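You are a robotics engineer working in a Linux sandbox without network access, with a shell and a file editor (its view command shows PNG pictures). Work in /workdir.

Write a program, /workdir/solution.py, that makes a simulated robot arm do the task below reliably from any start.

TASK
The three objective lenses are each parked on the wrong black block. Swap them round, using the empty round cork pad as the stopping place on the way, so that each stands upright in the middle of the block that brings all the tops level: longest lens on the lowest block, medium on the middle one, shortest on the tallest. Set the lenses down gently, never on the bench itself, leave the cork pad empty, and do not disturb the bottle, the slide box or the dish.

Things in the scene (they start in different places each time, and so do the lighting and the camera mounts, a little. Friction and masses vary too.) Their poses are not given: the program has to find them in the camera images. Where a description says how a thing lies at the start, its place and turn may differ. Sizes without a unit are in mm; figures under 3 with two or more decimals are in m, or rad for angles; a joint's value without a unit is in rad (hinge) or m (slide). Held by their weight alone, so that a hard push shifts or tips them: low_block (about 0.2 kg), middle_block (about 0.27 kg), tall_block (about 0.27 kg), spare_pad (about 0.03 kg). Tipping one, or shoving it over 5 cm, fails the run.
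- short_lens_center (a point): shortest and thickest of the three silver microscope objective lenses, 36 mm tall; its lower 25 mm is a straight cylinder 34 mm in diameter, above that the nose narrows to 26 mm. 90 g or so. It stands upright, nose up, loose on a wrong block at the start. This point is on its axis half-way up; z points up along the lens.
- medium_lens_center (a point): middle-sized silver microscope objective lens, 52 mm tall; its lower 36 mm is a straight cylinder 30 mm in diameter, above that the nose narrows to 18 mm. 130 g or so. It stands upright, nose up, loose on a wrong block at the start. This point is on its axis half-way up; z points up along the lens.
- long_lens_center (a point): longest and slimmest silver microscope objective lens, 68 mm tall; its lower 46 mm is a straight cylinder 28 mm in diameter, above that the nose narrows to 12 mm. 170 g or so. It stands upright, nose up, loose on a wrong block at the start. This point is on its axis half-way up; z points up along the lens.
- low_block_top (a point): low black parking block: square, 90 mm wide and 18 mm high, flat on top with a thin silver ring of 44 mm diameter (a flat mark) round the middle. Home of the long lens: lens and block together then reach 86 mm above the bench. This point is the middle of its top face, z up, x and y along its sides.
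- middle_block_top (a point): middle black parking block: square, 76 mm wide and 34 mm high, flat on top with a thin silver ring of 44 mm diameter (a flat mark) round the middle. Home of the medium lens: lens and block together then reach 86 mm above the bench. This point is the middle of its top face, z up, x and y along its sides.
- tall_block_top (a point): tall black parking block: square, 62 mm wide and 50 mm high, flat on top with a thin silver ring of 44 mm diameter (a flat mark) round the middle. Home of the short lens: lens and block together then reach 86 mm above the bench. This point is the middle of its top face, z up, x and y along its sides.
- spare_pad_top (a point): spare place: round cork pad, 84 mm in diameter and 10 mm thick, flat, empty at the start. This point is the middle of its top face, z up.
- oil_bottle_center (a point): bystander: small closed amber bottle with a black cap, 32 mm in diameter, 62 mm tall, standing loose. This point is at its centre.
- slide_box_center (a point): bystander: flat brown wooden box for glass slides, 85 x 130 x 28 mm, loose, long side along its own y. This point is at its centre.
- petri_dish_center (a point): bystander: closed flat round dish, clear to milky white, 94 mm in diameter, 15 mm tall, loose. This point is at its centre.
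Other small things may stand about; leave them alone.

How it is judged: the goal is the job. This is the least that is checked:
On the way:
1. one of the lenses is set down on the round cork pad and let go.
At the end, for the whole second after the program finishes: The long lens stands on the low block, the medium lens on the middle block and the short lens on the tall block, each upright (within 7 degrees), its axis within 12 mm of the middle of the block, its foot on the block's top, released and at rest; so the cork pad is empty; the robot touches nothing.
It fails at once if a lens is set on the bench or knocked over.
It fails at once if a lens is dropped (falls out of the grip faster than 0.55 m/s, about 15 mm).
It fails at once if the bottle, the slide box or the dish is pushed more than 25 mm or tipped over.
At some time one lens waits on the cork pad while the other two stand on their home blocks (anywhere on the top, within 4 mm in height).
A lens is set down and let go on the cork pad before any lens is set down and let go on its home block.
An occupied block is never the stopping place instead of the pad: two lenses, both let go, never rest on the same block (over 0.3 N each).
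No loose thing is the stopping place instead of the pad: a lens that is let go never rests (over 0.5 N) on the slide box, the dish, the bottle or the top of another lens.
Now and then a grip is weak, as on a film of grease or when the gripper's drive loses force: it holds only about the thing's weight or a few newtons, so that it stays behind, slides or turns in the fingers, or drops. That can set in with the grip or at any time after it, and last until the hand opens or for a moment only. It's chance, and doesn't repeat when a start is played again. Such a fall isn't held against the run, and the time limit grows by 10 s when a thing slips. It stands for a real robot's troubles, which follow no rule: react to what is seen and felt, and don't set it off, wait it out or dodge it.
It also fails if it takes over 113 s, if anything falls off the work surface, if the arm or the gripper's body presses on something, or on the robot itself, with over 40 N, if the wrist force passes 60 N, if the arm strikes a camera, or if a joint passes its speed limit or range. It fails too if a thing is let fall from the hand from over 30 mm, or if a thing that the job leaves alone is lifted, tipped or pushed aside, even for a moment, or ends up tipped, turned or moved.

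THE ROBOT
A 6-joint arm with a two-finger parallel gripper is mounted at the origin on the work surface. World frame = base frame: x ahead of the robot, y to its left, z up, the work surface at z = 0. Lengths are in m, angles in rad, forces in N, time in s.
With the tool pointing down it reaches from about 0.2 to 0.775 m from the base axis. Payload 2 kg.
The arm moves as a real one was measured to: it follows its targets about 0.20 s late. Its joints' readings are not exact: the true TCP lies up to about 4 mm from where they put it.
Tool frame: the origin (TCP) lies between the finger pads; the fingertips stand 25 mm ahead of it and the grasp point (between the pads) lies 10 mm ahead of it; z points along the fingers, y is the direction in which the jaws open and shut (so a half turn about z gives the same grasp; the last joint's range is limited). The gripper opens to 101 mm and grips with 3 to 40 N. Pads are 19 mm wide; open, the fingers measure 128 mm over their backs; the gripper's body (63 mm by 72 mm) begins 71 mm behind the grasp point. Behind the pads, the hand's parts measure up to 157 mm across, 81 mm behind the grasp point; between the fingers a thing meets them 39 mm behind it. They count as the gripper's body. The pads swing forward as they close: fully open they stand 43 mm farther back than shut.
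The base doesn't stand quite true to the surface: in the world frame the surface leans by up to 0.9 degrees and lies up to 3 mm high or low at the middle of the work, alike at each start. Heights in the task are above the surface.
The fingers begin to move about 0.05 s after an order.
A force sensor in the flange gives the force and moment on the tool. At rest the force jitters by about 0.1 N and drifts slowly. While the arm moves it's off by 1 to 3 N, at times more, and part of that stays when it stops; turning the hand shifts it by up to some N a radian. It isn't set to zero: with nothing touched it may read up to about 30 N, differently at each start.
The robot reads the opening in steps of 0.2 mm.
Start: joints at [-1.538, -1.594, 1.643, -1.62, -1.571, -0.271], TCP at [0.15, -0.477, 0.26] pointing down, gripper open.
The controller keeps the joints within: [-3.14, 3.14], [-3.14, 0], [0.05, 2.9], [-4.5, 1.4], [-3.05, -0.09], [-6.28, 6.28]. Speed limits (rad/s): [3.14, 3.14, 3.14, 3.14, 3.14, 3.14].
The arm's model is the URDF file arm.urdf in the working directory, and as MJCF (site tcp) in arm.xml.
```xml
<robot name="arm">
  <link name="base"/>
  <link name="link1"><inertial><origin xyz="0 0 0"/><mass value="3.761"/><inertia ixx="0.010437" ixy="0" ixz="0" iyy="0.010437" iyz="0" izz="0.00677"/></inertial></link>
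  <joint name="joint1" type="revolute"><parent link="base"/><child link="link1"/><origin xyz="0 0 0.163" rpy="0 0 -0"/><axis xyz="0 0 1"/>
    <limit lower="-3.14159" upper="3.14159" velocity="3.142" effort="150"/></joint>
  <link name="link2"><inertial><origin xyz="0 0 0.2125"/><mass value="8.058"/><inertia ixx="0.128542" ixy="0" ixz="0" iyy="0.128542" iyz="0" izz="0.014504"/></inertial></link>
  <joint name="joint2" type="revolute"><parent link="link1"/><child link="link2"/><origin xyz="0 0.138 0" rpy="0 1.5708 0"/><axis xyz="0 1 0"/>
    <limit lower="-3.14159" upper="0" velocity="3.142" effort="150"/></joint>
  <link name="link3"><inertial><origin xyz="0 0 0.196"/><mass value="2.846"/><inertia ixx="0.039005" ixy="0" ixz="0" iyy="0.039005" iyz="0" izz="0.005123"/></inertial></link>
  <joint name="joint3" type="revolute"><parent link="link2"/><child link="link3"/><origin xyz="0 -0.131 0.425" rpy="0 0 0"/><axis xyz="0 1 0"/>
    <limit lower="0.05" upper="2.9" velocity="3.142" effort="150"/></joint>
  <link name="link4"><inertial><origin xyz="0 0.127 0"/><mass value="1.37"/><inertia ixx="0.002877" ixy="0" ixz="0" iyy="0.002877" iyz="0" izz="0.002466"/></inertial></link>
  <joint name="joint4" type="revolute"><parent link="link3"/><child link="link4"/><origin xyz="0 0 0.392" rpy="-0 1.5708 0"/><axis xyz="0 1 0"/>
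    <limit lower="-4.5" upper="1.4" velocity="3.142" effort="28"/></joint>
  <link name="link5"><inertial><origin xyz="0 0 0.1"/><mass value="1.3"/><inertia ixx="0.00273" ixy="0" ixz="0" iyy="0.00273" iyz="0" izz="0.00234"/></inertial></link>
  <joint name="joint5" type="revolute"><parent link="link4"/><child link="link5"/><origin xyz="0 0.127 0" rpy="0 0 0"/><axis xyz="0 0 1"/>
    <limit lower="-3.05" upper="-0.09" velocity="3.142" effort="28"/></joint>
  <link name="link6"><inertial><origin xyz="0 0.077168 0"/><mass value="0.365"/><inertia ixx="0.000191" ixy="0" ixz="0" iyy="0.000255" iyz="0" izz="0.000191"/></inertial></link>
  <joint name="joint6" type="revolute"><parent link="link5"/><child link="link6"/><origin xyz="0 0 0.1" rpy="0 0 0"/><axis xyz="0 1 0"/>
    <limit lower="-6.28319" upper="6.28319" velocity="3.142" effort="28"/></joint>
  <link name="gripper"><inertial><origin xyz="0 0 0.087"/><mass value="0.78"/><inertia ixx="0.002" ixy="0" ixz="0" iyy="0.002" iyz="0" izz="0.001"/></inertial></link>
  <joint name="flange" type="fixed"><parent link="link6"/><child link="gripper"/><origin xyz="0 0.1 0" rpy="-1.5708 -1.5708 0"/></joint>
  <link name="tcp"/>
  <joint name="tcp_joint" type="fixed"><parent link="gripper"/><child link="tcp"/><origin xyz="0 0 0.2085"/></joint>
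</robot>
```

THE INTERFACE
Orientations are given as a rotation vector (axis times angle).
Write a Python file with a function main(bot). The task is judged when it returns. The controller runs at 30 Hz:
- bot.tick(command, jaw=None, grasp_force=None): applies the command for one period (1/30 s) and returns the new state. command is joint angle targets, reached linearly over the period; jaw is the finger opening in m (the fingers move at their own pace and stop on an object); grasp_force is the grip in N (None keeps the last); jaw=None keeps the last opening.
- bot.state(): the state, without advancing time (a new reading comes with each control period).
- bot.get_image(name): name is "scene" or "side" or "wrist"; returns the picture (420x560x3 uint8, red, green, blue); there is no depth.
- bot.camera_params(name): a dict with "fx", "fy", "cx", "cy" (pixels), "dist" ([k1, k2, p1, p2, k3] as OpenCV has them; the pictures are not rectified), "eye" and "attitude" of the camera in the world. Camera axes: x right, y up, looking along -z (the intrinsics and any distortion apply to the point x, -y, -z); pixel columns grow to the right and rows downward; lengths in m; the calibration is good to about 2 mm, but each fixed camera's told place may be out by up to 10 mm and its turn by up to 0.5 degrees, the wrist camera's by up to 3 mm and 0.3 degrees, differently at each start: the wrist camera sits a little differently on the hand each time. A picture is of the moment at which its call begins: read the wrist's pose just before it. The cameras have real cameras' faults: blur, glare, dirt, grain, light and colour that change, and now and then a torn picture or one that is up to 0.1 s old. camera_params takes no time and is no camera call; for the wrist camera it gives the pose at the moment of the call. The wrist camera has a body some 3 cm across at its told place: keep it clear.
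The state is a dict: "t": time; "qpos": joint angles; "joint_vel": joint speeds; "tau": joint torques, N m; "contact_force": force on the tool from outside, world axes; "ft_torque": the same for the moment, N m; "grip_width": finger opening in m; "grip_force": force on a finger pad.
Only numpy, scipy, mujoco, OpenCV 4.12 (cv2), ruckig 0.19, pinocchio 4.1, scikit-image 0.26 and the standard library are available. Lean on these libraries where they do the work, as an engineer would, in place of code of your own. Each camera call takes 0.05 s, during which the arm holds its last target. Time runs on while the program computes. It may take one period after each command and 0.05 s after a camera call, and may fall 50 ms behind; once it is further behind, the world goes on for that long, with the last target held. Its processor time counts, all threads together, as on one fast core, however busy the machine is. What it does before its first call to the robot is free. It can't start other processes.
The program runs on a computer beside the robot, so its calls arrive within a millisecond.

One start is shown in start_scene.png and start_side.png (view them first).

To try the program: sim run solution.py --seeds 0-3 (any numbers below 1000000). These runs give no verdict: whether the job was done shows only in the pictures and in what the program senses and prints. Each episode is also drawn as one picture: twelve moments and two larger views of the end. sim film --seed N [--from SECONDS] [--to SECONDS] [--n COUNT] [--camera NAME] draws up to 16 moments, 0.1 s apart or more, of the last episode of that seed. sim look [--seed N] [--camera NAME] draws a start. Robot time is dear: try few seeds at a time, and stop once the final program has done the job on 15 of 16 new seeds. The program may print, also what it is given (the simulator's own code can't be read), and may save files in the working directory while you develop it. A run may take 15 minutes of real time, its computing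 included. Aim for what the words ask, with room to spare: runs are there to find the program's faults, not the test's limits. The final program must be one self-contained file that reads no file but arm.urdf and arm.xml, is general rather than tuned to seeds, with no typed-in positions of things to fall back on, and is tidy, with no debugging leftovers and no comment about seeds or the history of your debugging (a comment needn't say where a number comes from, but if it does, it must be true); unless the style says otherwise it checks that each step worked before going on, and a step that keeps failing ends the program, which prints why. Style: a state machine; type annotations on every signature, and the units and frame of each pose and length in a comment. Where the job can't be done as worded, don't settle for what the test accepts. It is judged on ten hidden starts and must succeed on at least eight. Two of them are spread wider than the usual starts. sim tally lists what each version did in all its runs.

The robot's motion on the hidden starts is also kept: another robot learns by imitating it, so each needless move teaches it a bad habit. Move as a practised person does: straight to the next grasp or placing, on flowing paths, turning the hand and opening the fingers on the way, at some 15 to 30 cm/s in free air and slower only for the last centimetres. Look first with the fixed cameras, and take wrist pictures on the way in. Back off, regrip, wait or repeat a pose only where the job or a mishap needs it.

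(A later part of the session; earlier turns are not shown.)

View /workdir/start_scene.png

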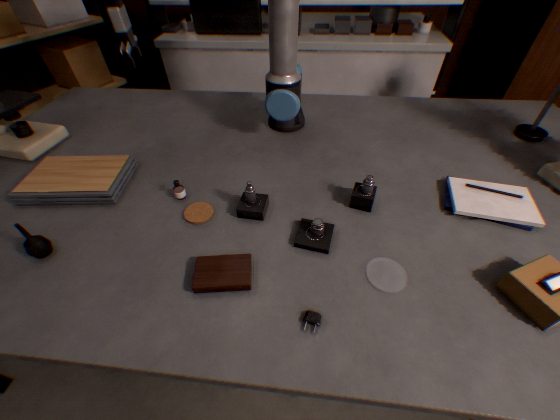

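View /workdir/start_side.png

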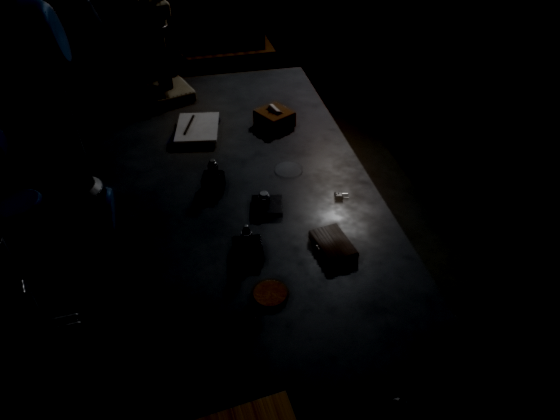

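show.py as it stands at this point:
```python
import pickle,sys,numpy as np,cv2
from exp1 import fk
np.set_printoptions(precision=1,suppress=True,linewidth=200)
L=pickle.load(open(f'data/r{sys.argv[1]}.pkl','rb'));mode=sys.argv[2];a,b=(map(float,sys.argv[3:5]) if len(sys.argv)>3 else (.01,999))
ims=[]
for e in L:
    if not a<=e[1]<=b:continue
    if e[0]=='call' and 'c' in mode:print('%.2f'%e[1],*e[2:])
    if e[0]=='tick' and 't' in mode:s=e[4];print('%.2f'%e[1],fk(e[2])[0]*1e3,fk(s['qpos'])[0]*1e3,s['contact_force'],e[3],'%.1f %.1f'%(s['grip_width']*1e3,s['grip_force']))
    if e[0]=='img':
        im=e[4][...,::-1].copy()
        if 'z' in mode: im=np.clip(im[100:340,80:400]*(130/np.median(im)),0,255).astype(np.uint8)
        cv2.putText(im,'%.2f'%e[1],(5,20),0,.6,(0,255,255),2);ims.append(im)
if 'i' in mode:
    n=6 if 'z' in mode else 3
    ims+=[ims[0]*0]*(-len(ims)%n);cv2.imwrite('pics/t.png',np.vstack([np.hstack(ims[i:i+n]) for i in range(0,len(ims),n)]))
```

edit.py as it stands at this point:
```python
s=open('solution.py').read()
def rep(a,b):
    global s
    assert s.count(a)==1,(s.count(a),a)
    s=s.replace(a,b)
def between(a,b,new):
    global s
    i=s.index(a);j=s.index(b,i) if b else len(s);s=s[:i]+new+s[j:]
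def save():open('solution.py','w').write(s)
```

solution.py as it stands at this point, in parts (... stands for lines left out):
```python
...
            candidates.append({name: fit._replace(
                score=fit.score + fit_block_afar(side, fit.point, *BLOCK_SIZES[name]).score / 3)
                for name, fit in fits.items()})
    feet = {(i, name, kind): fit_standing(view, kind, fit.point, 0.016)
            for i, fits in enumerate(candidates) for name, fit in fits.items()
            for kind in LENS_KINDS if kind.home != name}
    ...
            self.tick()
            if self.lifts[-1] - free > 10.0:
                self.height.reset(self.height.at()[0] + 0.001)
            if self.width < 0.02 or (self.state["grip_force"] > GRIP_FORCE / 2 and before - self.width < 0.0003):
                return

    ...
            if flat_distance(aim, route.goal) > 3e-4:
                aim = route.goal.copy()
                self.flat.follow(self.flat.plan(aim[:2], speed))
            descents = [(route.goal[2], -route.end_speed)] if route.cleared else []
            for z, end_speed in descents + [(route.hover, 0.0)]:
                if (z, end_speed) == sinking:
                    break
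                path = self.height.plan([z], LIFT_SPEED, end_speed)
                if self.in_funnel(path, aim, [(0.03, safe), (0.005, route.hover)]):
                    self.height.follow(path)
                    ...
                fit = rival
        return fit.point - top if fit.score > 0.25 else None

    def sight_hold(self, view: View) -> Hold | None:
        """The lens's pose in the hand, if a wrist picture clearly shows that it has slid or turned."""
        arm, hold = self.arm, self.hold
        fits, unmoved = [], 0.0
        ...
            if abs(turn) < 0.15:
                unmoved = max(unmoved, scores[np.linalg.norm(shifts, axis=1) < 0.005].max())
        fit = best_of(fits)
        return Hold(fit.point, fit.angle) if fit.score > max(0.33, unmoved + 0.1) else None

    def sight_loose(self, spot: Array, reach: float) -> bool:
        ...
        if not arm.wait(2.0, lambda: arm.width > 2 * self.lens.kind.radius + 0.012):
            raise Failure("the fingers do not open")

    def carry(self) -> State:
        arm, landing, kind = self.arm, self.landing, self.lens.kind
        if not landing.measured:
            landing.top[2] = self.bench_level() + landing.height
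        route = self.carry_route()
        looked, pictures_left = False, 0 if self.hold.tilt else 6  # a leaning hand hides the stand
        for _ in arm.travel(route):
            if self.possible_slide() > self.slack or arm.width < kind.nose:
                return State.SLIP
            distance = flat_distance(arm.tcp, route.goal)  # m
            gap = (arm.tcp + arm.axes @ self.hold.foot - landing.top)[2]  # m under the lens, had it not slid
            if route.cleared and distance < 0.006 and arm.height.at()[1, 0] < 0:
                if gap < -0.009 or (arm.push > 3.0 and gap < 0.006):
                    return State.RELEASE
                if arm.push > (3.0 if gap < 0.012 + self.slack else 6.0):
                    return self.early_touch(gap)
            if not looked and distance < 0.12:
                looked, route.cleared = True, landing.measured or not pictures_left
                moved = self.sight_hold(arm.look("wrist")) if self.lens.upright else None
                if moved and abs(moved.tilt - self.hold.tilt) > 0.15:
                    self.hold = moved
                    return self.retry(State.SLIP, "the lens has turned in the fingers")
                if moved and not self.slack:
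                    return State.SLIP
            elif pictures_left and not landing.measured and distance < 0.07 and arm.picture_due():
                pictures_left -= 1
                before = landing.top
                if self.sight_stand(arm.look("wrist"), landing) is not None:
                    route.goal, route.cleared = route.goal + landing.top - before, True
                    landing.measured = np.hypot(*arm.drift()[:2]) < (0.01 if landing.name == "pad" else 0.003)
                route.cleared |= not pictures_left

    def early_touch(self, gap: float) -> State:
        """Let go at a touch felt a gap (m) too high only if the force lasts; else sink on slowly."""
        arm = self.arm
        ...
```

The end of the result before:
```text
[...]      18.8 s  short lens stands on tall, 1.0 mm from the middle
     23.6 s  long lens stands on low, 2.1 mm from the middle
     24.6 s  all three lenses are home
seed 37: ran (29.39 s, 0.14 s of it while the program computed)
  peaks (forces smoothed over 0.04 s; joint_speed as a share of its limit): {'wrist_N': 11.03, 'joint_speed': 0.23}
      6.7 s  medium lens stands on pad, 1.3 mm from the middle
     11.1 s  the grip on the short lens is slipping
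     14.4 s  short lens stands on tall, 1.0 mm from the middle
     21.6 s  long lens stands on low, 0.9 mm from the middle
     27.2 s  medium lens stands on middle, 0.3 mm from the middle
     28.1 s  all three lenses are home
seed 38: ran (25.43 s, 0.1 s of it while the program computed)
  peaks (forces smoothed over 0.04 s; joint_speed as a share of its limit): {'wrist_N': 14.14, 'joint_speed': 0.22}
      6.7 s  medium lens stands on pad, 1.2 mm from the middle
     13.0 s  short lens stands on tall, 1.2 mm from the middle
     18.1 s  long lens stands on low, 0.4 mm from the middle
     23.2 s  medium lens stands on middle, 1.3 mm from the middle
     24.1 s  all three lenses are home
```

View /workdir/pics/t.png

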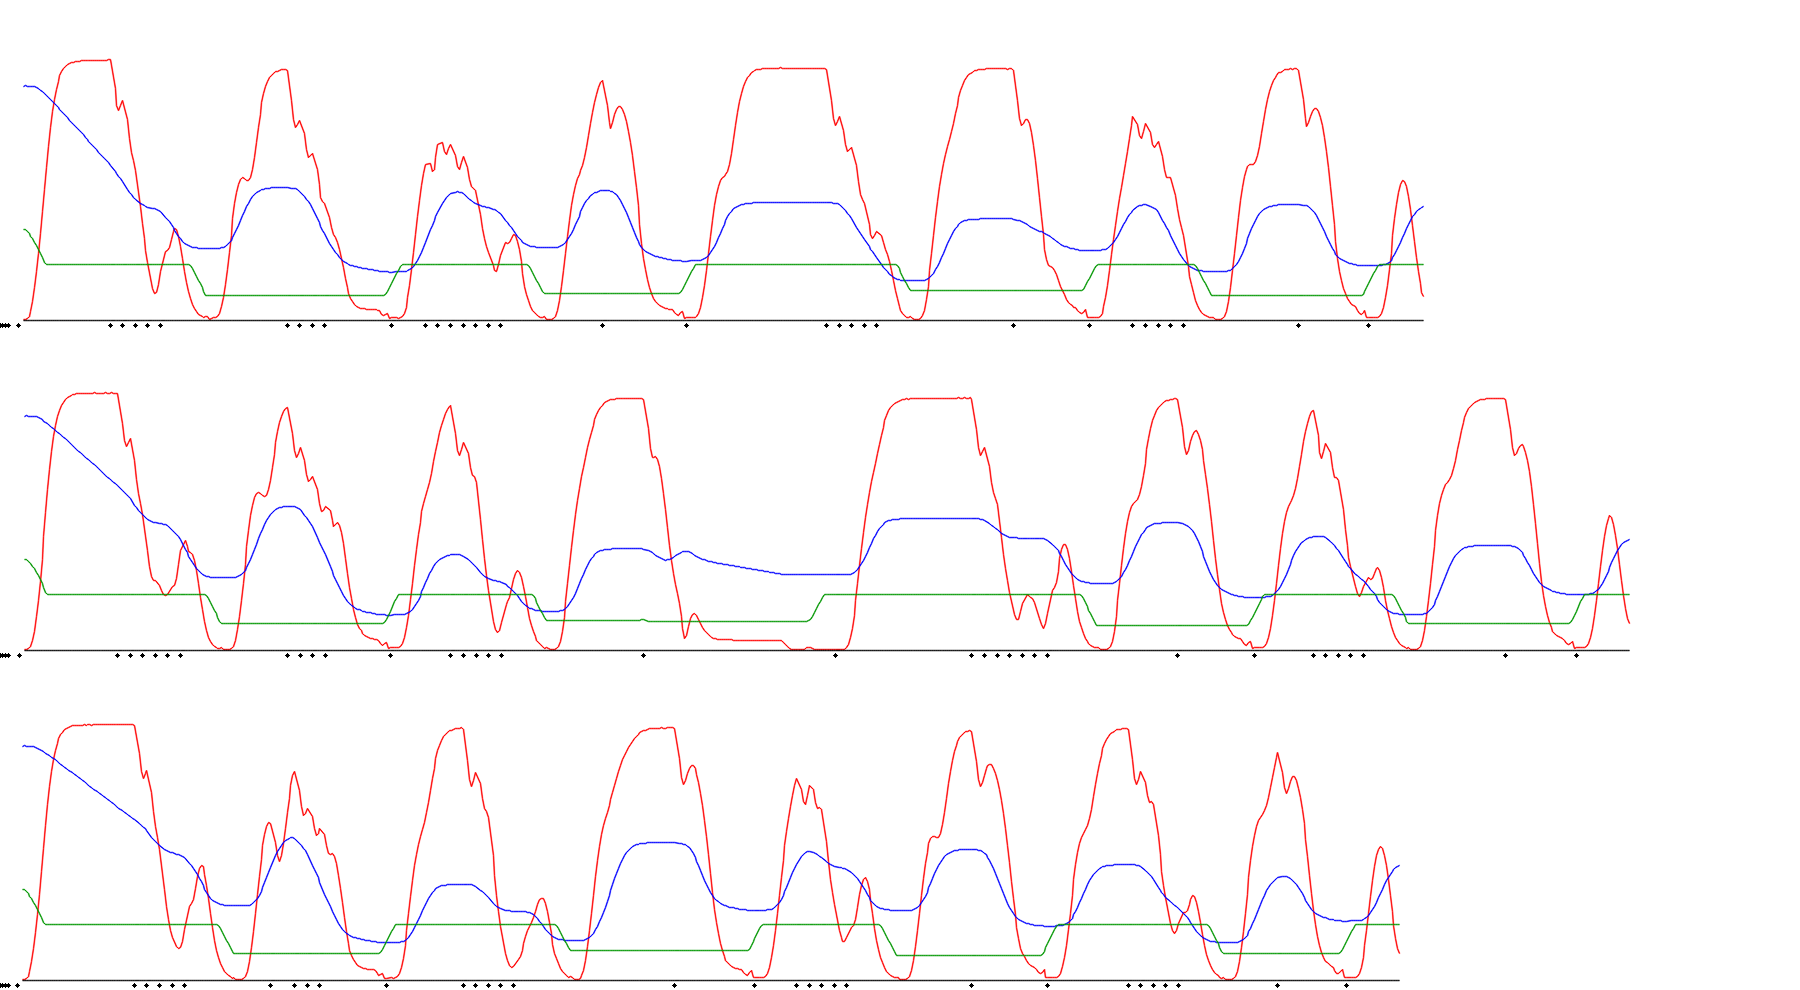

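```bash
cd /workdir; python show.py 37 ciz 16.5 19; python show.py 38 c 8 9.5; python - <<'E'
from edit import *
rep("fit_standing(view, kind, fit.point, 0.016)","fit_standing(view, kind, fit.point, BLOCK_SIZES[name][0] / 2 - 0.018)")
rep('''            descents = [(route.goal[2], -route.end_speed)] if route.cleared else []
            for z, end_speed in descents + [(route.hover, 0.0)]:
''','''            descents = [(route.goal[2], -route.end_speed, 0.0)] if route.cleared else []
            for z, end_speed, duration in descents + [(route.hover, 0.0, self.flat.time_left + 0.15)]:
''')
rep("self.height.plan([z], LIFT_SPEED, end_speed)","self.height.plan([z], LIFT_SPEED, end_speed, duration)")
between("    def carry(self)","    def early_touch",'''    def carry(self) -> State:
        arm, landing = self.arm, self.landing
        if not landing.measured:
            landing.top[2] = self.bench_level() + landing.height
        route = self.carry_route()
        pictures_left = 0 if landing.measured or self.hold.tilt else 6  # a leaning hand hides the stand
        route.cleared = not pictures_left
        may_have_turned = self.slack > 0 and self.lens.upright
        for _ in arm.travel(route):
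            if self.possible_slide() > self.slack or arm.width < self.lens.kind.nose:
                return State.SLIP
            distance = flat_distance(arm.tcp, route.goal)  # m
            gap = (arm.tcp + arm.axes @ self.hold.foot - landing.top)[2]  # m under the lens, had it not slid
            if route.cleared and distance < 0.01 and arm.height.at()[1, 0] < 0:
                if gap < -0.009 or (arm.push > 3.0 and gap < 0.006):  # a weak grip slides without pushing back
                    return State.RELEASE
                if arm.push > (3.0 if gap < 0.012 + self.slack else 6.0):
                    return self.early_touch(gap)
            if may_have_turned and distance < 0.12:
                may_have_turned = False
                hold = self.sight_hold(arm.look("wrist"))
                if abs(hold.tilt - self.hold.tilt) > 0.25:
                    self.hold = hold
                    return self.retry(State.CARRY, "the lens has turned in the fingers")
            elif pictures_left and not landing.measured and distance < 0.09 and arm.picture_due():
                pictures_left -= 1
                before = landing.top  # m, world
                if self.sight_stand(arm.look("wrist"), landing) is not None:
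                    route.goal, route.cleared = route.goal + landing.top - before, True
                    landing.measured = np.hypot(*arm.drift()[:2]) < (0.015 if landing.name == "pad" else 0.004)
                route.cleared |= not pictures_left

''')
rep('''-> Hold | None:
        """The lens's pose in the hand, if a wrist picture clearly shows that it has slid or turned."""''','''-> Hold:
        """The lens's pose in the hand: as gripped, unless a wrist picture clearly shows otherwise."""''')
rep("unmoved + 0.1) else None","unmoved + 0.1) else hold")
rep('self.state["grip_force"] > GRIP_FORCE / 2 and before','self.state["grip_force"] > 1.5 and before')
save()
E
```

View /workdir/pics/t.png

```bash
cd /workdir; sed -n '/^class Glide/,/^class State/p' solution.py
```

```bash
cd /workdir; sed -n '/^class State/,$p' solution.py; wc solution.py; awk 'length>120' solution.py
```

```text
16.76 fit_block ['middle'] [0.5, [524.0, 358.1, 39.2], -0.47]
16.76 fit_standing ['long'] [0.28, [520.4, 354.1, 39.2], 0.0]
16.98 fit_block ['middle'] [0.68, [523.2, 361.8, 37.4], -0.44]
16.98 fit_standing ['long'] [0.28, [518.8, 363.8, 37.4], 0.0]
17.19 fit_block ['middle'] [0.66, [522.0, 365.2, 31.9], -0.42]
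17.19 fit_standing ['long'] [0.29, [517.6, 364.8, 31.9], 0.0]
17.41 fit_block ['middle'] [0.93, [519.1, 374.8, 27.0], -0.42]
17.41 fit_standing ['long'] [0.38, [514.3, 370.8, 27.0], 0.0]
17.62 fit_block ['middle'] [0.99, [522.3, 372.2, 29.7], -0.42]
17.62 fit_standing ['long'] [0.44, [517.9, 368.2, 29.7], 0.0]
17.84 fit_block ['middle'] [1.01, [522.1, 372.7, 29.7], -0.43]
17.84 fit_standing ['long'] [0.31, [518.1, 368.7, 29.7], 0.0]
18.06 fit_block ['middle'] [1.03, [520.7, 371.2, 29.7], -0.43]
18.06 fit_standing ['long'] [0.31, [516.7, 366.8, 29.7], 0.0]
18.57 approach [] State.GRIP
18.98 grip [] State.CARRY
8.20 fit_block ['low'] [0.69, [427.2, 149.4, 16.5], 0.16]
8.20 fit_standing ['short'] [0.22, [452.4, 139.8, 16.5], 0.0]
8.42 fit_block ['low'] [0.72, [426.8, 149.9, 16.1], 0.15]
8.42 fit_standing ['short'] [0.41, [423.6, 152.3, 16.1], 0.0]
8.63 fit_block ['low'] [0.93, [425.1, 152.0, 15.7], 0.15]
8.63 fit_standing ['short'] [0.55, [421.1, 155.6, 15.7], 0.0]
8.85 fit_block ['low'] [0.93, [424.5, 152.7, 15.4], 0.15]
8.85 fit_standing ['short'] [0.61, [420.5, 156.7, 15.4], 0.0]
```

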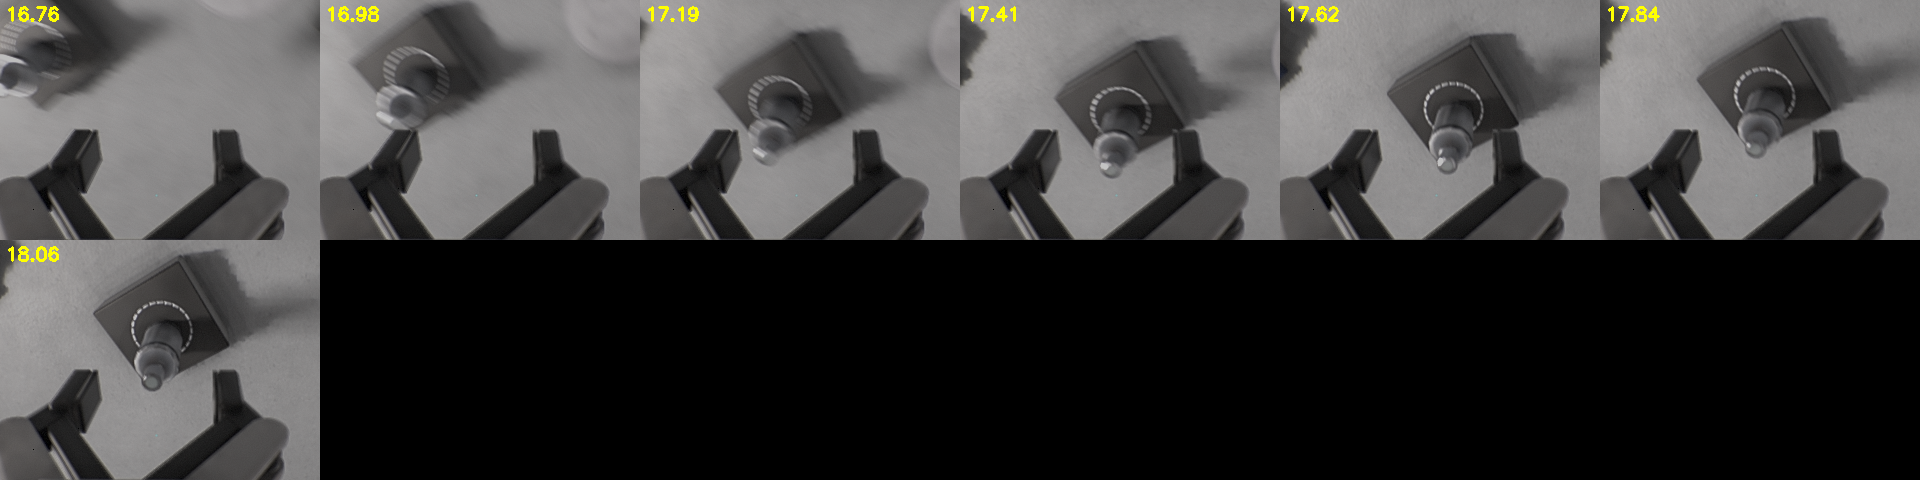

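```text
class Glide:
    """Jerk-limited motion of a few coordinates that can be re-aimed while under way."""

    def __init__(self, position: Array, acceleration: float, jerk: float) -> None:
        self.size = len(position)
        self.acceleration, self.jerk = acceleration, jerk
        self.solver = ruckig.Ruckig(self.size)
        self.reset(position)

    def reset(self, position: Array) -> None:
        self.rest = np.array(position, float)
        self.path: ruckig.Trajectory | None = None
        self.clock = 0.0  # s along the path

    def at(self, ahead: float = 0.0) -> Array:
        """Rows of position, velocity and acceleration, some time (s) from now."""
        if self.path is None:
            return np.vstack([self.rest, np.zeros((2, self.size))])
        return np.array(self.path.at_time(self.clock + ahead))

    @property
    def time_left(self) -> float:
        return max(0.0, self.path.duration - self.clock) if self.path else 0.0

    def plan(self, goal: Array | list[float] | None, speed: float, end_speed: float = 0.0,
             duration: float = 0.0) -> ruckig.Trajectory:
        """Path from the present motion to a goal, or to a halt if there is none."""
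        request = ruckig.InputParameter(self.size)
        request.current_position, request.current_velocity, request.current_acceleration = self.at().round(9)
        request.max_velocity = [speed] * self.size
        request.max_acceleration = [self.acceleration] * self.size
        request.max_jerk = [self.jerk] * self.size
        request.target_velocity = [end_speed] * self.size
        request.synchronization = ruckig.Synchronization.Phase
        request.minimum_duration = duration or None
        if goal is None:
            request.control_interface = ruckig.ControlInterface.Velocity
        else:
            request.target_position = goal
        path = ruckig.Trajectory(self.size)
        self.solver.calculate(request, path)
        return path

    def halt_point(self) -> Array:
        """Where the coordinates would come to rest if braked now."""
        path = self.plan(None, 2.0)
        return np.array(path.at_time(path.duration)[0])

    def follow(self, path: ruckig.Trajectory) -> None:
        self.path, self.clock = path, 0.0


class Route:
    """An up-over-down move of the TCP, whose end may be revised on the way. All in m, world."""

    def __init__(self, goal: Array, turn: Turn, leave: float, cruise: float,
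                 hover: float, end_speed: float = 0.0) -> None:
        self.goal = goal
        self.turn = turn
        self.leave = leave  # height up to which the TCP rises straight
        self.cruise = max(cruise, leave + HEADROOM, hover)  # height of the crossing
        self.hover = hover  # height from which the TCP sinks straight
        self.end_speed = end_speed  # m/s at which it keeps sinking past the goal
        self.cleared = False  # whether it may go below the hover height


class Arm:
    def __init__(self, bot: Any, model: mujoco.MjModel) -> None:
        self.bot, self.model, self.data = bot, model, mujoco.MjData(model)
        self.state = bot.state()
        self.command = np.array(self.state["qpos"], float)  # rad
        self.tcp, self.axes = self.forward(self.command)  # measured TCP (m) and tool axes, world
        self.flat = Glide(self.tcp[:2], 0.8, 6.0)  # world x and y, m
        self.height = Glide(self.tcp[2:], 0.8, 6.0)  # world z, m
        self.turn = Glide(np.array([np.arctan2(self.axes[1, 0], self.axes[0, 0]), 0.0]), 3.0, 20.0)  # yaw, pitch
        self.jaw, self.squeeze = self.width, GRIP_FORCE  # ordered opening (m) and grip (N)
        self.mount_error = np.zeros(3)  # m, tool frame: told minus true place of the wrist camera
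        self.picture_time = 0.0  # s
        self.lifts = deque([self.state["contact_force"][2]], maxlen=15)  # N, latest forces along world z

    @property
    def width(self) -> float:
        """Finger opening, m."""
        return float(self.state["grip_width"])

    @property
    def push(self) -> float:
        """Sudden rise (N) of the upward force on the tool."""
        return float(self.lifts[-1] - np.median(self.lifts))

    def drift(self) -> Array:
        """World shift (m) of the TCP in 0.1 s, the most by which a picture is late."""
        return self.tcp - self.forward(self.state["qpos"] - 0.1 * self.state["joint_vel"])[0]

    def skeleton(self) -> Array:
        """World points (m) of the joints, the flange and the TCP, in order."""
        tcp, _ = self.forward(self.state["qpos"])
        return np.vstack([self.data.xpos, tcp])

    def forward(self, joints: Array) -> tuple[Array, Array]:
        """World TCP (m) and tool axes for joint angles (rad)."""
        self.data.qpos[:] = joints
        mujoco.mj_kinematics(self.model, self.data)
        site = self.data.site("tcp")
        return site.xpos.copy(), site.xmat.reshape(3, 3).copy()

    def inverse(self, joints: Array, tcp: Array, axes: Array) -> Array:
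        """Joint angles (rad), near the given ones, for a world TCP (m) and tool axes."""
        jacobian = np.zeros((6, 6))
        for _ in range(4):
            now, now_axes = self.forward(joints)
            mujoco.mj_comPos(self.model, self.data)
            mujoco.mj_jacSite(self.model, self.data, jacobian[:3], jacobian[3:], self.model.site("tcp").id)
            error = np.append(tcp - now, Rotation.from_matrix(axes @ now_axes.T).as_rotvec())
            joints = joints + np.linalg.solve(jacobian.T @ jacobian + 1e-4 * np.eye(6), jacobian.T @ error)
            joints = np.clip(joints, *self.model.jnt_range.T)
        return joints

    def reaches(self, tcp: Array, turn: Turn) -> bool:
        """Whether the arm gets to a world TCP (m) and turn without stretching, folding or locking."""
        joints = self.command
        for pose in np.linspace(np.append(self.tcp, self.turn.at()[0]), np.append(tcp, turn), 9):
            joints = self.inverse(joints, pose[:3], tool_rotation(*pose[3:]))
            if not (0.45 < joints[2] < 2.72 and -2.8 < joints[4] < -0.35 and abs(joints[5]) < 6.2):
                return False
        return True

    def tick(self) -> None:
        for glide in (self.flat, self.height, self.turn):
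            glide.clock += PERIOD
        tcp = np.append(self.flat.at()[0], self.height.at()[0])
        step = self.inverse(self.command, tcp, tool_rotation(*self.turn.at()[0])) - self.command
        self.command = self.command + step / max(1.0, np.abs(step).max() / (2.2 * PERIOD))  # under 2.2 rad/s
        self.sense(self.bot.tick(self.command, jaw=self.jaw, grasp_force=self.squeeze))
        self.lifts.append(self.state["contact_force"][2])

    def sense(self, state: dict[str, Any]) -> None:
        self.state = state
        self.tcp, self.axes = self.forward(state["qpos"])

    def wait(self, limit: float, done: Callable[[], bool] = lambda: False) -> bool:
        """Let the motion run until a condition holds, for at most limit (s)."""
        for _ in range(round(limit / PERIOD)):
            if done():
                return True
            self.tick()
        return done()

    def close(self) -> None:
        """Close the fingers until they stop, giving way upward if they swing onto something."""
        self.jaw, self.squeeze = 0.0, GRIP_FORCE
        free = np.median(self.lifts)  # N
        for _ in range(round(1.0 / PERIOD)):
            before = self.width  # m
            self.tick()
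            if self.lifts[-1] - free > 10.0:
                self.height.reset(self.height.at()[0] + 0.001)
            if self.width < 0.02 or (self.state["grip_force"] > 1.5 and before - self.width < 0.0003):
                return

    def near(self, goal: Array, tolerance: float) -> bool:
        """Whether the TCP is within a tolerance (m) of a world point (m)."""
        return bool(np.linalg.norm(self.tcp - goal) < tolerance)

    def in_funnel(self, descent: ruckig.Trajectory, goal: Array, floors: list[tuple[float, float]]) -> bool:
        """Whether a descent stays over each world height (m) while that far (m) from a world goal (m)."""
        for t in np.arange(0.0, max(self.flat.time_left, self.turn.time_left), PERIOD):
            away = np.inf if t < self.turn.time_left - 0.25 else flat_distance(self.flat.at(t)[0], goal)  # m
            if any(away > radius and descent.at_time(t)[0][0] < floor - 1e-3 for radius, floor in floors):
                return False
        return True

    def travel(self, route: Route) -> Iterator[None]:
        """Run a route with rounded corners, yielding after each period until the caller stops."""
        straight, close = 0.15, 0.34  # s in which a crossing covers its first or last 3 and 30 mm
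        safe = route.cruise - HEADROOM / 2  # m, world height
        if max(flat_distance(xy, route.goal) for xy in (self.flat.at()[0], self.flat.halt_point())) < 0.035:
            safe = route.cruise = max(route.leave, route.hover)
        rising = self.height.at()[0, 0] < route.cruise
        self.height.follow(self.height.plan([route.cruise], LIFT_SPEED))
        self.flat.follow(self.flat.plan(None, 2.0))
        while self.height.at(straight)[0, 0] < route.leave - 1e-3 or self.height.at(close)[0, 0] < safe - 1e-3:
            self.tick()
            yield
        speed = TRAVEL_SPEED * max(0.7, np.abs(unit(route.goal[:2] - self.flat.at()[0])).max())
        aim = route.goal.copy()
        self.turn.follow(self.turn.plan(list(route.turn), TURN_SPEED))
        self.flat.follow(self.flat.plan(aim[:2], speed, duration=self.turn.time_left))
        self.turn.follow(self.turn.plan(list(route.turn), TURN_SPEED, duration=0.9 * self.flat.time_left))
        if not rising:
            self.height.follow(self.height.plan([route.cruise], LIFT_SPEED, duration=0.9 * self.flat.time_left))
        sinking = None  # world height (m) and end speed (m/s) of the descent under way
        for _ in range(round(12.0 / PERIOD)):
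            if flat_distance(aim, route.goal) > 3e-4:
                aim = route.goal.copy()
                self.flat.follow(self.flat.plan(aim[:2], speed))
            descents = [(route.goal[2], -route.end_speed, 0.0)] if route.cleared else []
            for z, end_speed, duration in descents + [(route.hover, 0.0, self.flat.time_left + 0.15)]:
                if (z, end_speed) == sinking:
                    break
                path = self.height.plan([z], LIFT_SPEED, end_speed, duration)
                if self.in_funnel(path, aim, [(0.03, safe), (0.005, route.hover)]):
                    self.height.follow(path)
                    sinking = (z, end_speed)
                    break
            self.tick()
            yield
        raise Failure("the arm does not arrive where it is sent")

    def picture_due(self) -> bool:
        return self.state["t"] - self.picture_time > 0.2

    def look(self, camera: str, count: int = 1) -> View:
        """A picture, or the median of several."""
        self.sense(self.bot.state())
        self.picture_time = self.state["t"]
        params = dict(self.bot.camera_params(camera))
        if camera == "wrist":
            params["eye"] = params["eye"] - self.axes @ self.mount_error - 0.3 * self.drift()
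        images = [self.bot.get_image(camera) for _ in range(count)]
        return View(params, images[0] if count == 1 else np.sort(images, axis=0)[count // 2])

    def calibrate_camera(self) -> None:
        """Find the wrist camera's mounting error from where it sees the fully open fingers."""
        front, inner, back, tip = 0.009, self.width / 2, self.width / 2 + 0.0135, -0.018  # m, tool frame
        lines = [line for s in (-1, 1) for line in (
            ([front, s * (inner + 0.001), tip], [front, s * (inner + 0.009), tip], [0, 0, 1]),
            ([front, s * back, tip - 0.003], [front, s * back, tip - 0.022], [0, s, 0]))]
        points = np.vstack([np.linspace(a, b, 10) for a, b, _ in lines])
        outward = np.repeat([normal for _, _, normal in lines], 10, axis=0)
        shifts = grid(0.0045, 0.0005, 0.0035)
        slopes = self.look("wrist").slopes((self.tcp + points @ self.axes.T, outward @ self.axes.T),
                                           shifts @ self.axes.T)
        fit = best_shift(slopes.mean(1), np.zeros(3), shifts)
        if fit.score > 0.4:
            self.mount_error = fit.point


# ---------------------------------------------------------------------------- the job


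class State(Enum):
```

```text
class State(Enum):
    SURVEY = auto()  # find everything with the fixed cameras
    CHOOSE = auto()  # decide which lens goes where next
    APPROACH = auto()  # bring the open hand round the lens, looking on the way in
    GRIP = auto()
    CARRY = auto()  # up, across and down until the lens is felt to touch
    SLIP = auto()  # the grip has weakened: make for the nearer stand
    RELEASE = auto()  # let go and check how the lens stands
    SEARCH = auto()  # find a lens whose pose is in doubt
    WITHDRAW = auto()
    DONE = auto()


class Job:
    """The state machine: each state's method returns the next state."""

    stands: dict[str, Stand]
    lenses: list[Lens]
    bottle: Array  # m, world: its foot
    first_scene: View
    lens: Lens  # the one being moved
    target: Stand  # where it belongs next
    landing: Stand | None  # where it is set down: its target or its old stand; None if never lifted
    hold: Hold
    firmness: float  # N on a pad when the fingers closed
    grip_pose: Array  # m, world: the TCP when the fingers closed

    def __init__(self, arm: Arm) -> None:
        self.arm = arm
        self.leave = 0.0  # m, world height of the TCP at which the fingers are clear of the last lens
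        self.slack = 0.0  # m by which the held lens may have slid down
        self.identified = False  # whether a grip has confirmed which lens is which
        self.lead = 0.0  # until then, the pictures' evidence for the present guess
        self.sighted = False  # whether the lens has just been measured from close by
        self.setbacks: Counter[str] = Counter()

    def run(self) -> None:
        handlers = {State.SURVEY: self.survey, State.CHOOSE: self.choose, State.APPROACH: self.approach,
                    State.GRIP: self.grip, State.CARRY: self.carry, State.SLIP: self.slip,
                    State.RELEASE: self.release, State.SEARCH: self.search, State.WITHDRAW: self.withdraw}
        state = State.SURVEY
        while state is not State.DONE:
            state = handlers[state]()

    def say(self, text: str) -> None:
        print(f"{self.arm.state['t']:5.1f} s  {text}")

    def retry(self, state: State, reason: str) -> State:
        self.setbacks[reason] += 1
        if self.setbacks[reason] >= MAX_TRIES:
            raise Failure(f"{reason} ({MAX_TRIES} times)")
        self.say(reason)
        return state

    # Planning

    def bench_level(self) -> float:
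        """World height (m) of the bench under the stands measured so far."""
        return float(np.mean([s.top[2] - s.height for s in self.stands.values() if s.measured] or [0.0]))

    def lens_top(self, lens: Lens) -> float:
        """World height (m) of a standing lens's top, taken as the longest's until identified."""
        return lens.foot[2] + (lens.kind if self.identified else LENS_KINDS[-1]).height

    def obstacles(self, *ignored: Stand | None) -> Array:
        """Posts to keep off, as rows of world x, y, top and radius (m)."""
        return np.array(
            [[*lens.foot[:2], self.lens_top(lens), lens.kind.radius] for lens in self.lenses if lens is not self.lens]
            + [[*stand.top, 0.6 * stand.width] for stand in self.stands.values() if stand not in ignored]
            + [[*self.bottle[:2], BOTTLE_HEIGHT, 0.022]])

    def skyline(self, goal: Array) -> float:
        """World height (m) that clears everything on the straight way to a world point (m)."""
        posts = self.obstacles()
        passed = segment_distance(posts[:, :2], self.arm.tcp[:2], goal[:2]) < posts[:, 3] + 0.065
        return float(posts[passed, 2].max(initial=BOTTLE_HEIGHT)) + HEADROOM

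    def crowding(self, tcp: Array, turn: Turn, posts: Array) -> float:
        """By how much (m) the hand at a world TCP (m) falls short of its margin to the posts."""
        centres = tcp + HAND_BALLS[:, :3] @ tool_rotation(*turn).T
        offsets = centres[:, None] - posts[:, :3]
        beside = np.maximum(np.hypot(offsets[..., 0], offsets[..., 1]) - posts[:, 3], 0)
        gaps = np.hypot(beside, np.maximum(offsets[..., 2], 0)) - HAND_BALLS[:, 3:]
        return float(np.maximum(0.015 - gaps, 0).sum())

    def best_pose(self, point: Array, offset: Array, turns: list[Turn], stand: Stand | None) -> tuple[Array, Turn]:
        """World TCP (m) and the easiest turn that put a tool-frame offset (m) on a world point (m)."""
        leaning = turns[0][1] != 0
        easy = self.arm.turn.at()[0, 0] if leaning else np.arctan2(point[1], point[0])  # rad, yaw
        posts = self.obstacles(stand)
        turns = [(easy + math.remainder(yaw - easy, math.tau), pitch) for yaw, pitch in turns]
        poses = [(point - tool_rotation(*turn) @ offset, turn) for turn in turns]
        poses.sort(key=lambda pose: abs(pose[1][0] - easy) + 200 * self.crowding(*pose, posts))
        for tcp, turn in poses:
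            if not leaning or self.arm.reaches(tcp, turn):
                return tcp, turn
        raise Failure(f"the arm cannot reach a pose that stands the {self.lens.kind.name} lens up")

    def any_yaw(self, point: Array, pitch: float) -> list[Turn]:
        """Turns for a round thing at a world point (m), starting from camera outward."""
        return [(np.arctan2(point[1], point[0]) + yaw, pitch) for yaw in steps(3.0 if pitch else 1.4, 0.2)]

    def grasp_pose(self) -> tuple[Array, Turn]:
        """World TCP (m) and turn for gripping the lens; the hand leans over a lying lens's nose."""
        lens, kind = self.lens, self.lens.kind
        if lens.upright:
            return self.best_pose(lens.foot, np.array([0, 0, kind.hold]), self.any_yaw(lens.foot, 0.0), lens.stand)
        point = lens.foot + max(0.021, 0.6 * kind.barrel) * lens.axis + (0.02 - kind.radius) * UP  # m, world
        yaw = np.arctan2(lens.axis[1], lens.axis[0])
        return self.best_pose(point, PAD_MIDDLE, [(yaw, 0.7), (yaw, 0.45), (yaw + np.pi, -0.87)], lens.stand)

    def approach_route(self) -> Route:
        """Route to the grasp: over the top, or direct if the fingers are already round the lens."""
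        lens = self.lens
        goal, turn = self.grasp_pose()
        if self.sighted and lens.parked and flat_distance(self.arm.tcp, goal) < 0.012:
            return Route(goal, turn, 0.0, 0.0, goal[2])
        cruise = max(self.skyline(goal), self.lens_top(lens) + HEADROOM) + TIP_AHEAD  # m, world height
        return Route(goal, turn, self.leave, cruise, self.lens_top(lens) + TIP_AHEAD if lens.parked else cruise)

    def carry_route(self) -> Route:
        """Route to just over where the held lens, however far it has slid, could first touch."""
        arm, landing = self.arm, self.landing
        place = landing.top if landing is self.target else self.lens.foot  # m, world
        contact, turn = self.best_pose(place, self.hold.foot, self.any_yaw(place, -self.hold.tilt), landing)
        goal = contact + (self.slack + (0.008 if self.hold.tilt else 0.003)) * UP  # m, world
        if self.slack and max(flat_distance(xy, goal) for xy in (arm.flat.at()[0], arm.flat.halt_point())) < 0.004:
            goal[2] = min(goal[2], arm.height.halt_point()[0] - 0.001)
            return Route(goal, turn, 0.0, 0.0, goal[2], TOUCH_SPEED)
        cruise = self.skyline(place) + contact[2] - place[2] + max(0.0, self.slack - 0.018)  # m, world height
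        return Route(goal, turn, self.leave, cruise, max(goal[2] + 0.003, contact[2] + 0.02), TOUCH_SPEED)

    def tour_length(self, first: Lens) -> float:
        """Horizontal way (m) of the whole swap if this lens is the one to wait on the pad."""
        second = next(lens for lens in self.lenses if lens.kind.home == first.stand.name)
        a, b, c, pad = first.stand.top, second.stand.top, self.stands[first.kind.home].top, self.stands["pad"].top
        return sum(flat_distance(*leg) for leg in itertools.pairwise([self.arm.tcp, a, pad, b, a, c, b, pad, c]))

    # Sensing

    def rival_kind(self, lens: Lens) -> LensKind:
        """The only other lens that could have started on this lens's block."""
        return next(kind for kind in LENS_KINDS if kind is not lens.kind and kind.home != lens.stand.name)

    def swap_kinds(self) -> None:
        """Adopt the other of the two ways in which all three lenses can be misplaced."""
        for lens in self.lenses:
            lens.kind = self.rival_kind(lens)
        self.lead = abs(self.lead)

    def sight_stand(self, view: View, stand: Stand) -> Array | None:
        """Update a stand from a wrist picture, and return where its top (m, world) shows there."""
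        fit = fit_pad(view, stand.top, half_hidden=True) if stand.name == "pad" else fit_block(view, stand)
        if fit.score < (0.3 if stand.name == "pad" else 0.5):
            return None
        drift = self.arm.drift()  # m, world: a late picture errs along it
        blur = (0.0007 + 0.08 * np.linalg.norm(drift)) * np.array([1.0, 1.0, 2.0])  # m
        noise = np.diag(blur**2) + np.outer(0.4 * drift, 0.4 * drift)  # m^2
        if stand.name == "pad":
            noise[2, 2] = 1.0  # its fit says nothing of the height
        stand.blend(fit.point, noise)
        stand.yaw = fit.angle
        return fit.point

    def sight_parked(self) -> Array | None:
        """World offset (m) of the lens from the middle of its stand, from a wrist picture."""
        lens, stand = self.lens, self.lens.stand
        if stand.name == "pad":
            expected, span = (lens.foot - stand.top) * FLAT, 0.01  # m
        else:
            expected, span = np.zeros(3), stand.width / 2 - 0.01
        view = self.arm.look("wrist")
        top = self.sight_stand(view, stand)
        if top is None:
            return None
        fit = fit_standing(view, lens.kind, top + expected, span)
        if not self.identified:
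            rival = fit_standing(view, self.rival_kind(lens), top + expected, span)
            self.lead += fit.score - rival.score
            if self.lead < 0:
                self.swap_kinds()
                fit = rival
        return fit.point - top if fit.score > 0.25 else None

    def sight_hold(self, view: View) -> Hold:
        """The lens's pose in the hand: as gripped, unless a wrist picture clearly shows otherwise."""
        arm, hold = self.arm, self.hold
        fits, unmoved = [], 0.0
        for turn in steps(0.6, 0.1):
            axis = Hold(hold.foot, hold.tilt + turn).axis
            foot = PAD_MIDDLE + Rotation.from_rotvec([0, -turn, 0]).apply(hold.foot - PAD_MIDDLE)  # m, tool frame
            shifts = (grid(0.001, 0.001) - np.arange(-0.003, 0.026, 0.001)[:, None, None] * axis).reshape(-1, 3)
            scores = lens_scores(view, self.lens.kind, arm.tcp + arm.axes @ foot, arm.axes @ axis, shifts @ arm.axes.T)
            fits.append(best_shift(scores - 0.2 * abs(turn), foot, shifts, hold.tilt + turn))
            if abs(turn) < 0.15:
                unmoved = max(unmoved, scores[np.linalg.norm(shifts, axis=1) < 0.005].max())
        fit = best_of(fits)
        return Hold(fit.point, fit.angle) if fit.score > max(0.33, unmoved + 0.1) else hold

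    def sight_loose(self, spot: Array, reach: float) -> bool:
        """Update the lens, standing or lying within reach (m) of a world point (m); false if not seen."""
        arm, lens = self.arm, self.lens
        view = arm.look("wrist", 3)
        others = [other for other in self.lenses if other is not lens]
        for post in self.obstacles(*self.stands.values()):
            view.blank(view.edges, post_corners(post[:3], post[3]))
        for ball in HAND_BALLS[:4]:
            view.blank(view.edges, circle(arm.tcp + arm.axes @ ball[:3], 1.5 * ball[3], view.axes[:, 2])[0])
        found = []
        for stand in [*self.stands.values(), None]:
            if stand is None:
                ground, span = spot * FLAT + self.bench_level() * UP, reach
                for covered in self.stands.values():
                    view.blank(view.edges, covered.corners())
            elif flat_distance(stand.top, spot) < reach + stand.width / 2 and all(o.stand is not stand for o in others):
                stand.doubt()
                stand.measured = self.sight_stand(view, stand) is not None
                ground, span = stand.top, stand.width / 2 - 0.004
            else:
                continue
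            standing = fit_standing(view, lens.kind, ground, span)
            lying = fit_lying(view, lens.kind, ground, span)
            found += [(standing.score, standing.point, UP, stand),
                      (lying.score, lying.point, heading(lying.angle), stand)]
        score, *pose = max(found, key=lambda entry: entry[0])
        if score > 0.3:
            lens.foot, lens.axis, lens.stand = pose
        return score > 0.3

    def hiding_places(self) -> Iterator[Array]:
        """World points (m) to look at: where the lens was last, then what is new to the scene camera."""
        last = self.lens.foot.copy()
        yield last
        looked: list[Array] = []
        for _ in range(MAX_TRIES):
            view = self.arm.look("scene", 3)
            change = view.contrast()[0] - self.first_scene.contrast()[0]
            change = np.abs(change - cv2.GaussianBlur(change, (0, 0), 2.0))
            for stand in self.stands.values():
                view.blank(change, np.vstack([stand.corners(), circle(stand.top + 0.07 * UP, 0.02)[0]]))
            for ends in itertools.pairwise(self.arm.skeleton()):
                view.blank(change, np.vstack([circle(end, 0.09, view.axes[:, 2])[0] for end in ends]))
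            change = cv2.GaussianBlur(change, (0, 0), 4.0)
            peaks = peak_local_max(change, min_distance=10)
            places = [place for place in view.unproject(peaks[:, ::-1], 0.015) if within_reach(place)
                      and flat_distance(place, last) < 0.5 and all(flat_distance(place, p) > 0.04 for p in looked)]
            if places:
                looked.append(places[0])
                yield places[0]

    def judge(self) -> State:
        """Go on if the lens, just measured, stands well on its target; else take it again."""
        lens, target = self.lens, self.target
        offset = flat_distance(lens.foot, target.top)  # m
        if lens.upright and lens.stand is target and offset < (0.022 if target.name == "pad" else 0.007):
            self.say(f"{lens.kind.name} lens stands on {target.name}, {1e3 * offset:.1f} mm from the middle")
            return State.CHOOSE
        self.sighted = True
        return self.retry(State.APPROACH, f"{lens.kind.name} lens does not yet stand in the middle of {target.name}")

    # States

    def survey(self) -> State:
        self.first_scene = self.arm.look("scene", 3)
        found = survey(self.first_scene, self.arm.look("side"))
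        if found is None:
            return self.retry(State.SURVEY, "the fixed cameras do not show three blocks and the pad")
        self.stands, self.lenses, self.bottle = found
        self.arm.calibrate_camera()
        return State.CHOOSE

    def choose(self) -> State:
        astray = [lens for lens in self.lenses if lens.stand.name != lens.kind.home]
        if not astray:
            return State.WITHDRAW
        taken = {lens.stand.name for lens in self.lenses}
        ready = [lens for lens in astray if lens.kind.home not in taken]
        self.lens = ready[0] if ready else min(astray, key=self.tour_length)
        self.target = self.stands[self.lens.kind.home if ready else "pad"]
        self.sighted = False
        self.setbacks.clear()
        return State.APPROACH

    def approach(self) -> State:
        arm, lens = self.arm, self.lens
        arm.jaw = OPEN_JAW if lens.parked else 2 * lens.kind.radius + 0.02
        route = self.approach_route()
        route.cleared = settled = self.sighted
        self.sighted = False
        pictures = 0
        for _ in arm.travel(route):
            if arm.push > 8.0 and arm.tcp[2] < route.hover:
                arm.height.reset(arm.tcp[2:] + 0.003)
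                self.leave = route.hover
                return self.retry(State.SEARCH, "the hand met something on the way down")
            if settled:
                if arm.near(route.goal, 0.005) and flat_distance(arm.tcp, route.goal) < 0.002:
                    return State.GRIP
            elif arm.picture_due() and flat_distance(arm.tcp, route.goal) < 0.13:
                pictures += 1
                if pictures > 12:
                    self.leave = route.hover
                    return self.retry(State.SEARCH, "the wrist camera does not show the lens where expected")
                before, offset = lens.foot - lens.stand.top, self.sight_parked()  # m, world
                if offset is None:
                    lens.foot = lens.stand.top + before
                else:
                    lens.foot = lens.stand.top + offset
                    if flat_distance(offset, before) < 0.005:
                        lateness = np.hypot(*arm.drift()[:2])  # m
                        route.cleared |= lateness < 0.022
                        lens.stand.measured = settled = lateness < 0.004
                route.goal = lens.foot + lens.kind.hold * UP

    def grip(self) -> State:
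        arm, lens = self.arm, self.lens
        arm.close()
        self.slack, self.landing, self.firmness = 0.0, self.target, arm.state["grip_force"]
        self.leave = self.lens_top(lens) + TIP_AHEAD
        if not self.identified and lens.stand is not None:
            if abs(arm.width - self.rival_kind(lens).gripped) < 0.0007:
                self.swap_kinds()
                return self.miss_grip("the lens has another lens's width")
        if abs(arm.width - lens.kind.gripped) > 0.0015:
            return self.miss_grip("the fingers did not close on the lens's barrel")
        self.identified, self.grip_pose = True, arm.tcp
        axis = lens.axis @ arm.axes  # tool frame
        self.hold = Hold((lens.foot - arm.tcp) @ arm.axes * [1, 0, 1],
                         0.0 if lens.upright else float(np.arctan2(axis[0], -axis[2])))
        return State.CARRY

    def miss_grip(self, reason: str) -> State:
        self.open_hand()
        return self.retry(State.SEARCH, reason)

    def open_hand(self) -> None:
        arm = self.arm
        arm.jaw, arm.squeeze = OPEN_JAW, GRIP_FORCE
        if not arm.wait(2.0, lambda: arm.width > 2 * self.lens.kind.radius + 0.012):
            raise Failure("the fingers do not open")

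    def carry(self) -> State:
        arm, landing = self.arm, self.landing
        if not landing.measured:
            landing.top[2] = self.bench_level() + landing.height
        route = self.carry_route()
        pictures_left = 0 if landing.measured or self.hold.tilt else 6  # a leaning hand hides the stand
        route.cleared = not pictures_left
        may_have_turned = self.slack > 0 and self.lens.upright
        for _ in arm.travel(route):
            if self.possible_slide() > self.slack or arm.width < self.lens.kind.nose:
                return State.SLIP
            distance = flat_distance(arm.tcp, route.goal)  # m
            gap = (arm.tcp + arm.axes @ self.hold.foot - landing.top)[2]  # m under the lens, had it not slid
            if route.cleared and distance < 0.01 and arm.height.at()[1, 0] < 0:
                if gap < -0.009 or (arm.push > 3.0 and gap < 0.006):  # a weak grip slides without pushing back
                    return State.RELEASE
                if arm.push > (3.0 if gap < 0.012 + self.slack else 6.0):
                    return self.early_touch(gap)
            if may_have_turned and distance < 0.12:
                may_have_turned = False
                hold = self.sight_hold(arm.look("wrist"))
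                if abs(hold.tilt - self.hold.tilt) > 0.25:
                    self.hold = hold
                    return self.retry(State.CARRY, "the lens has turned in the fingers")
            elif pictures_left and not landing.measured and distance < 0.09 and arm.picture_due():
                pictures_left -= 1
                before = landing.top  # m, world
                if self.sight_stand(arm.look("wrist"), landing) is not None:
                    route.goal, route.cleared = route.goal + landing.top - before, True
                    landing.measured = np.hypot(*arm.drift()[:2]) < (0.015 if landing.name == "pad" else 0.004)
                route.cleared |= not pictures_left

    def early_touch(self, gap: float) -> State:
        """Let go at a touch felt a gap (m) too high only if the force lasts; else sink on slowly."""
        arm = self.arm
        free = np.median(arm.lifts)  # N
        arm.height.reset(arm.tcp[2:] - 0.0003)
        arm.wait(0.4)
        if arm.lifts[-1] - free > 1.0:
            return State.RELEASE
        self.slack = max(self.slack, gap)
        return self.retry(State.CARRY, "a touch was felt but did not last")

    def possible_slide(self, known_weak: bool = False) -> float:
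        """How far (m) the lens may have slid, going by the fingers' opening and force."""
        arm, kind = self.arm, self.lens.kind
        tips = kind.hold - TIP_AHEAD  # m over the foot when gripped
        if arm.width < kind.gripped - 0.002:
            return kind.height - tips
        sagging = arm.state["grip_force"] < max(self.firmness - 0.9, 0.75 * GRIP_FORCE)
        return kind.barrel - tips if known_weak or sagging else 0.0

    def slip(self) -> State:
        arm, lens = self.arm, self.lens
        if arm.width < lens.kind.nose:
            lens.foot, self.leave = arm.tcp * FLAT, 0.0
            for stand in self.stands.values():
                if flat_distance(stand.top, arm.tcp) < 0.2:
                    stand.doubt()
            return self.retry(State.SEARCH, f"{lens.kind.name} lens has left the fingers")
        self.say(f"the grip on the {lens.kind.name} lens is slipping")
        if not self.slack and arm.near(self.grip_pose, 0.003):
            arm.height.reset(self.grip_pose[2:])
            arm.flat.reset(self.grip_pose[:2])
            arm.turn.reset(arm.turn.at()[0])
            arm.wait(0.2)
            arm.wait(0.5, lambda: arm.near(self.grip_pose, 0.001))
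            self.landing = None
            return State.RELEASE
        halt = arm.flat.halt_point()  # m, world
        if (not self.slack and lens.upright and lens.stand is not None
                and flat_distance(halt, lens.foot) + 2 * flat_distance(halt, arm.flat.at()[0])
                < flat_distance(halt, self.target.top)):
            self.landing = lens.stand
        arm.squeeze, self.leave = SLIP_FORCE, 0.0
        self.slack = max(self.slack, self.possible_slide(known_weak=True))
        return State.CARRY

    def release(self) -> State:
        arm, lens, landing = self.arm, self.lens, self.landing
        if landing is not None:
            arm.height.reset(arm.tcp[2:])
            foot = arm.tcp + arm.axes @ self.hold.foot  # m, world
            if not self.slack and not self.hold.tilt and abs(foot[2] - landing.top[2]) < 0.006:
                landing.blend(foot, np.diag([1.0, 1.0, 0.0015**2]))  # the touch tells its height
            lens.foot, lens.axis, lens.stand = np.append(foot[:2], landing.top[2]), UP, landing
        self.open_hand()
        self.leave = self.lens_top(lens) + TIP_AHEAD
        if self.hold.tilt or (landing is not None and not landing.measured):
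            return State.SEARCH
        if self.slack:
            arm.wait(0.3)  # a lens that hung askew rocks upright
        for _ in range(2):
            fit = fit_standing(arm.look("wrist"), lens.kind, lens.foot, 0.012 if self.slack else 0.005)
            if fit.score > 0.27:
                lens.foot = fit.point
                return self.judge()
        return self.retry(State.SEARCH, "the lens does not show upright between the fingers")

    def move_over(self, spot: Array) -> None:
        """Stop with the wrist camera looking down on a world point (m)."""
        if not within_reach(spot):
            raise Failure(f"the {self.lens.kind.name} lens is out of reach")
        yaw = float(np.arctan2(spot[1], spot[0]))
        goal = spot * FLAT + LOOK_HEIGHT * UP - 0.04 * heading(yaw)  # m, world
        for _ in self.arm.travel(Route(goal, (yaw, 0.0), self.leave, LOOK_HEIGHT, LOOK_HEIGHT)):
            if self.arm.near(goal, 0.002) and np.abs(self.arm.state["joint_vel"]).max() < 0.03:
                return

    def search(self) -> State:
        arm, lens = self.arm, self.lens
        arm.jaw, arm.squeeze = OPEN_JAW, GRIP_FORCE
        for spot in self.hiding_places():
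            self.move_over(spot)
            last = None  # m, world: the lens's middle in the previous picture
            for _ in range(12):
                if not self.sight_loose(spot, 0.06):
                    break
                middle = (lens.foot + lens.nose) / 2
                if flat_distance(middle, spot) > 0.035:
                    spot = middle
                    self.move_over(spot)
                elif last is not None and flat_distance(middle, last) < 0.0015:
                    return self.judge()
                last = middle
        raise Failure(f"the {lens.kind.name} lens cannot be found at rest")

    def withdraw(self) -> State:
        arm = self.arm
        arm.height.follow(arm.height.plan([self.leave + HEADROOM], LIFT_SPEED))
        if not arm.wait(2.0, lambda: arm.tcp[2] > self.leave + HEADROOM - 0.003):
            raise Failure("the hand does not rise clear of the last lens")
        self.say("all three lenses are home")
        return State.DONE


def main(bot: Any) -> None:
    job = Job(Arm(bot, mujoco.MjModel.from_xml_path("arm.xml")))
    try:
        job.run()
    except Failure as failure:
        job.say(f"giving up: {failure}")
 1187  7323 61009 solution.py
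```

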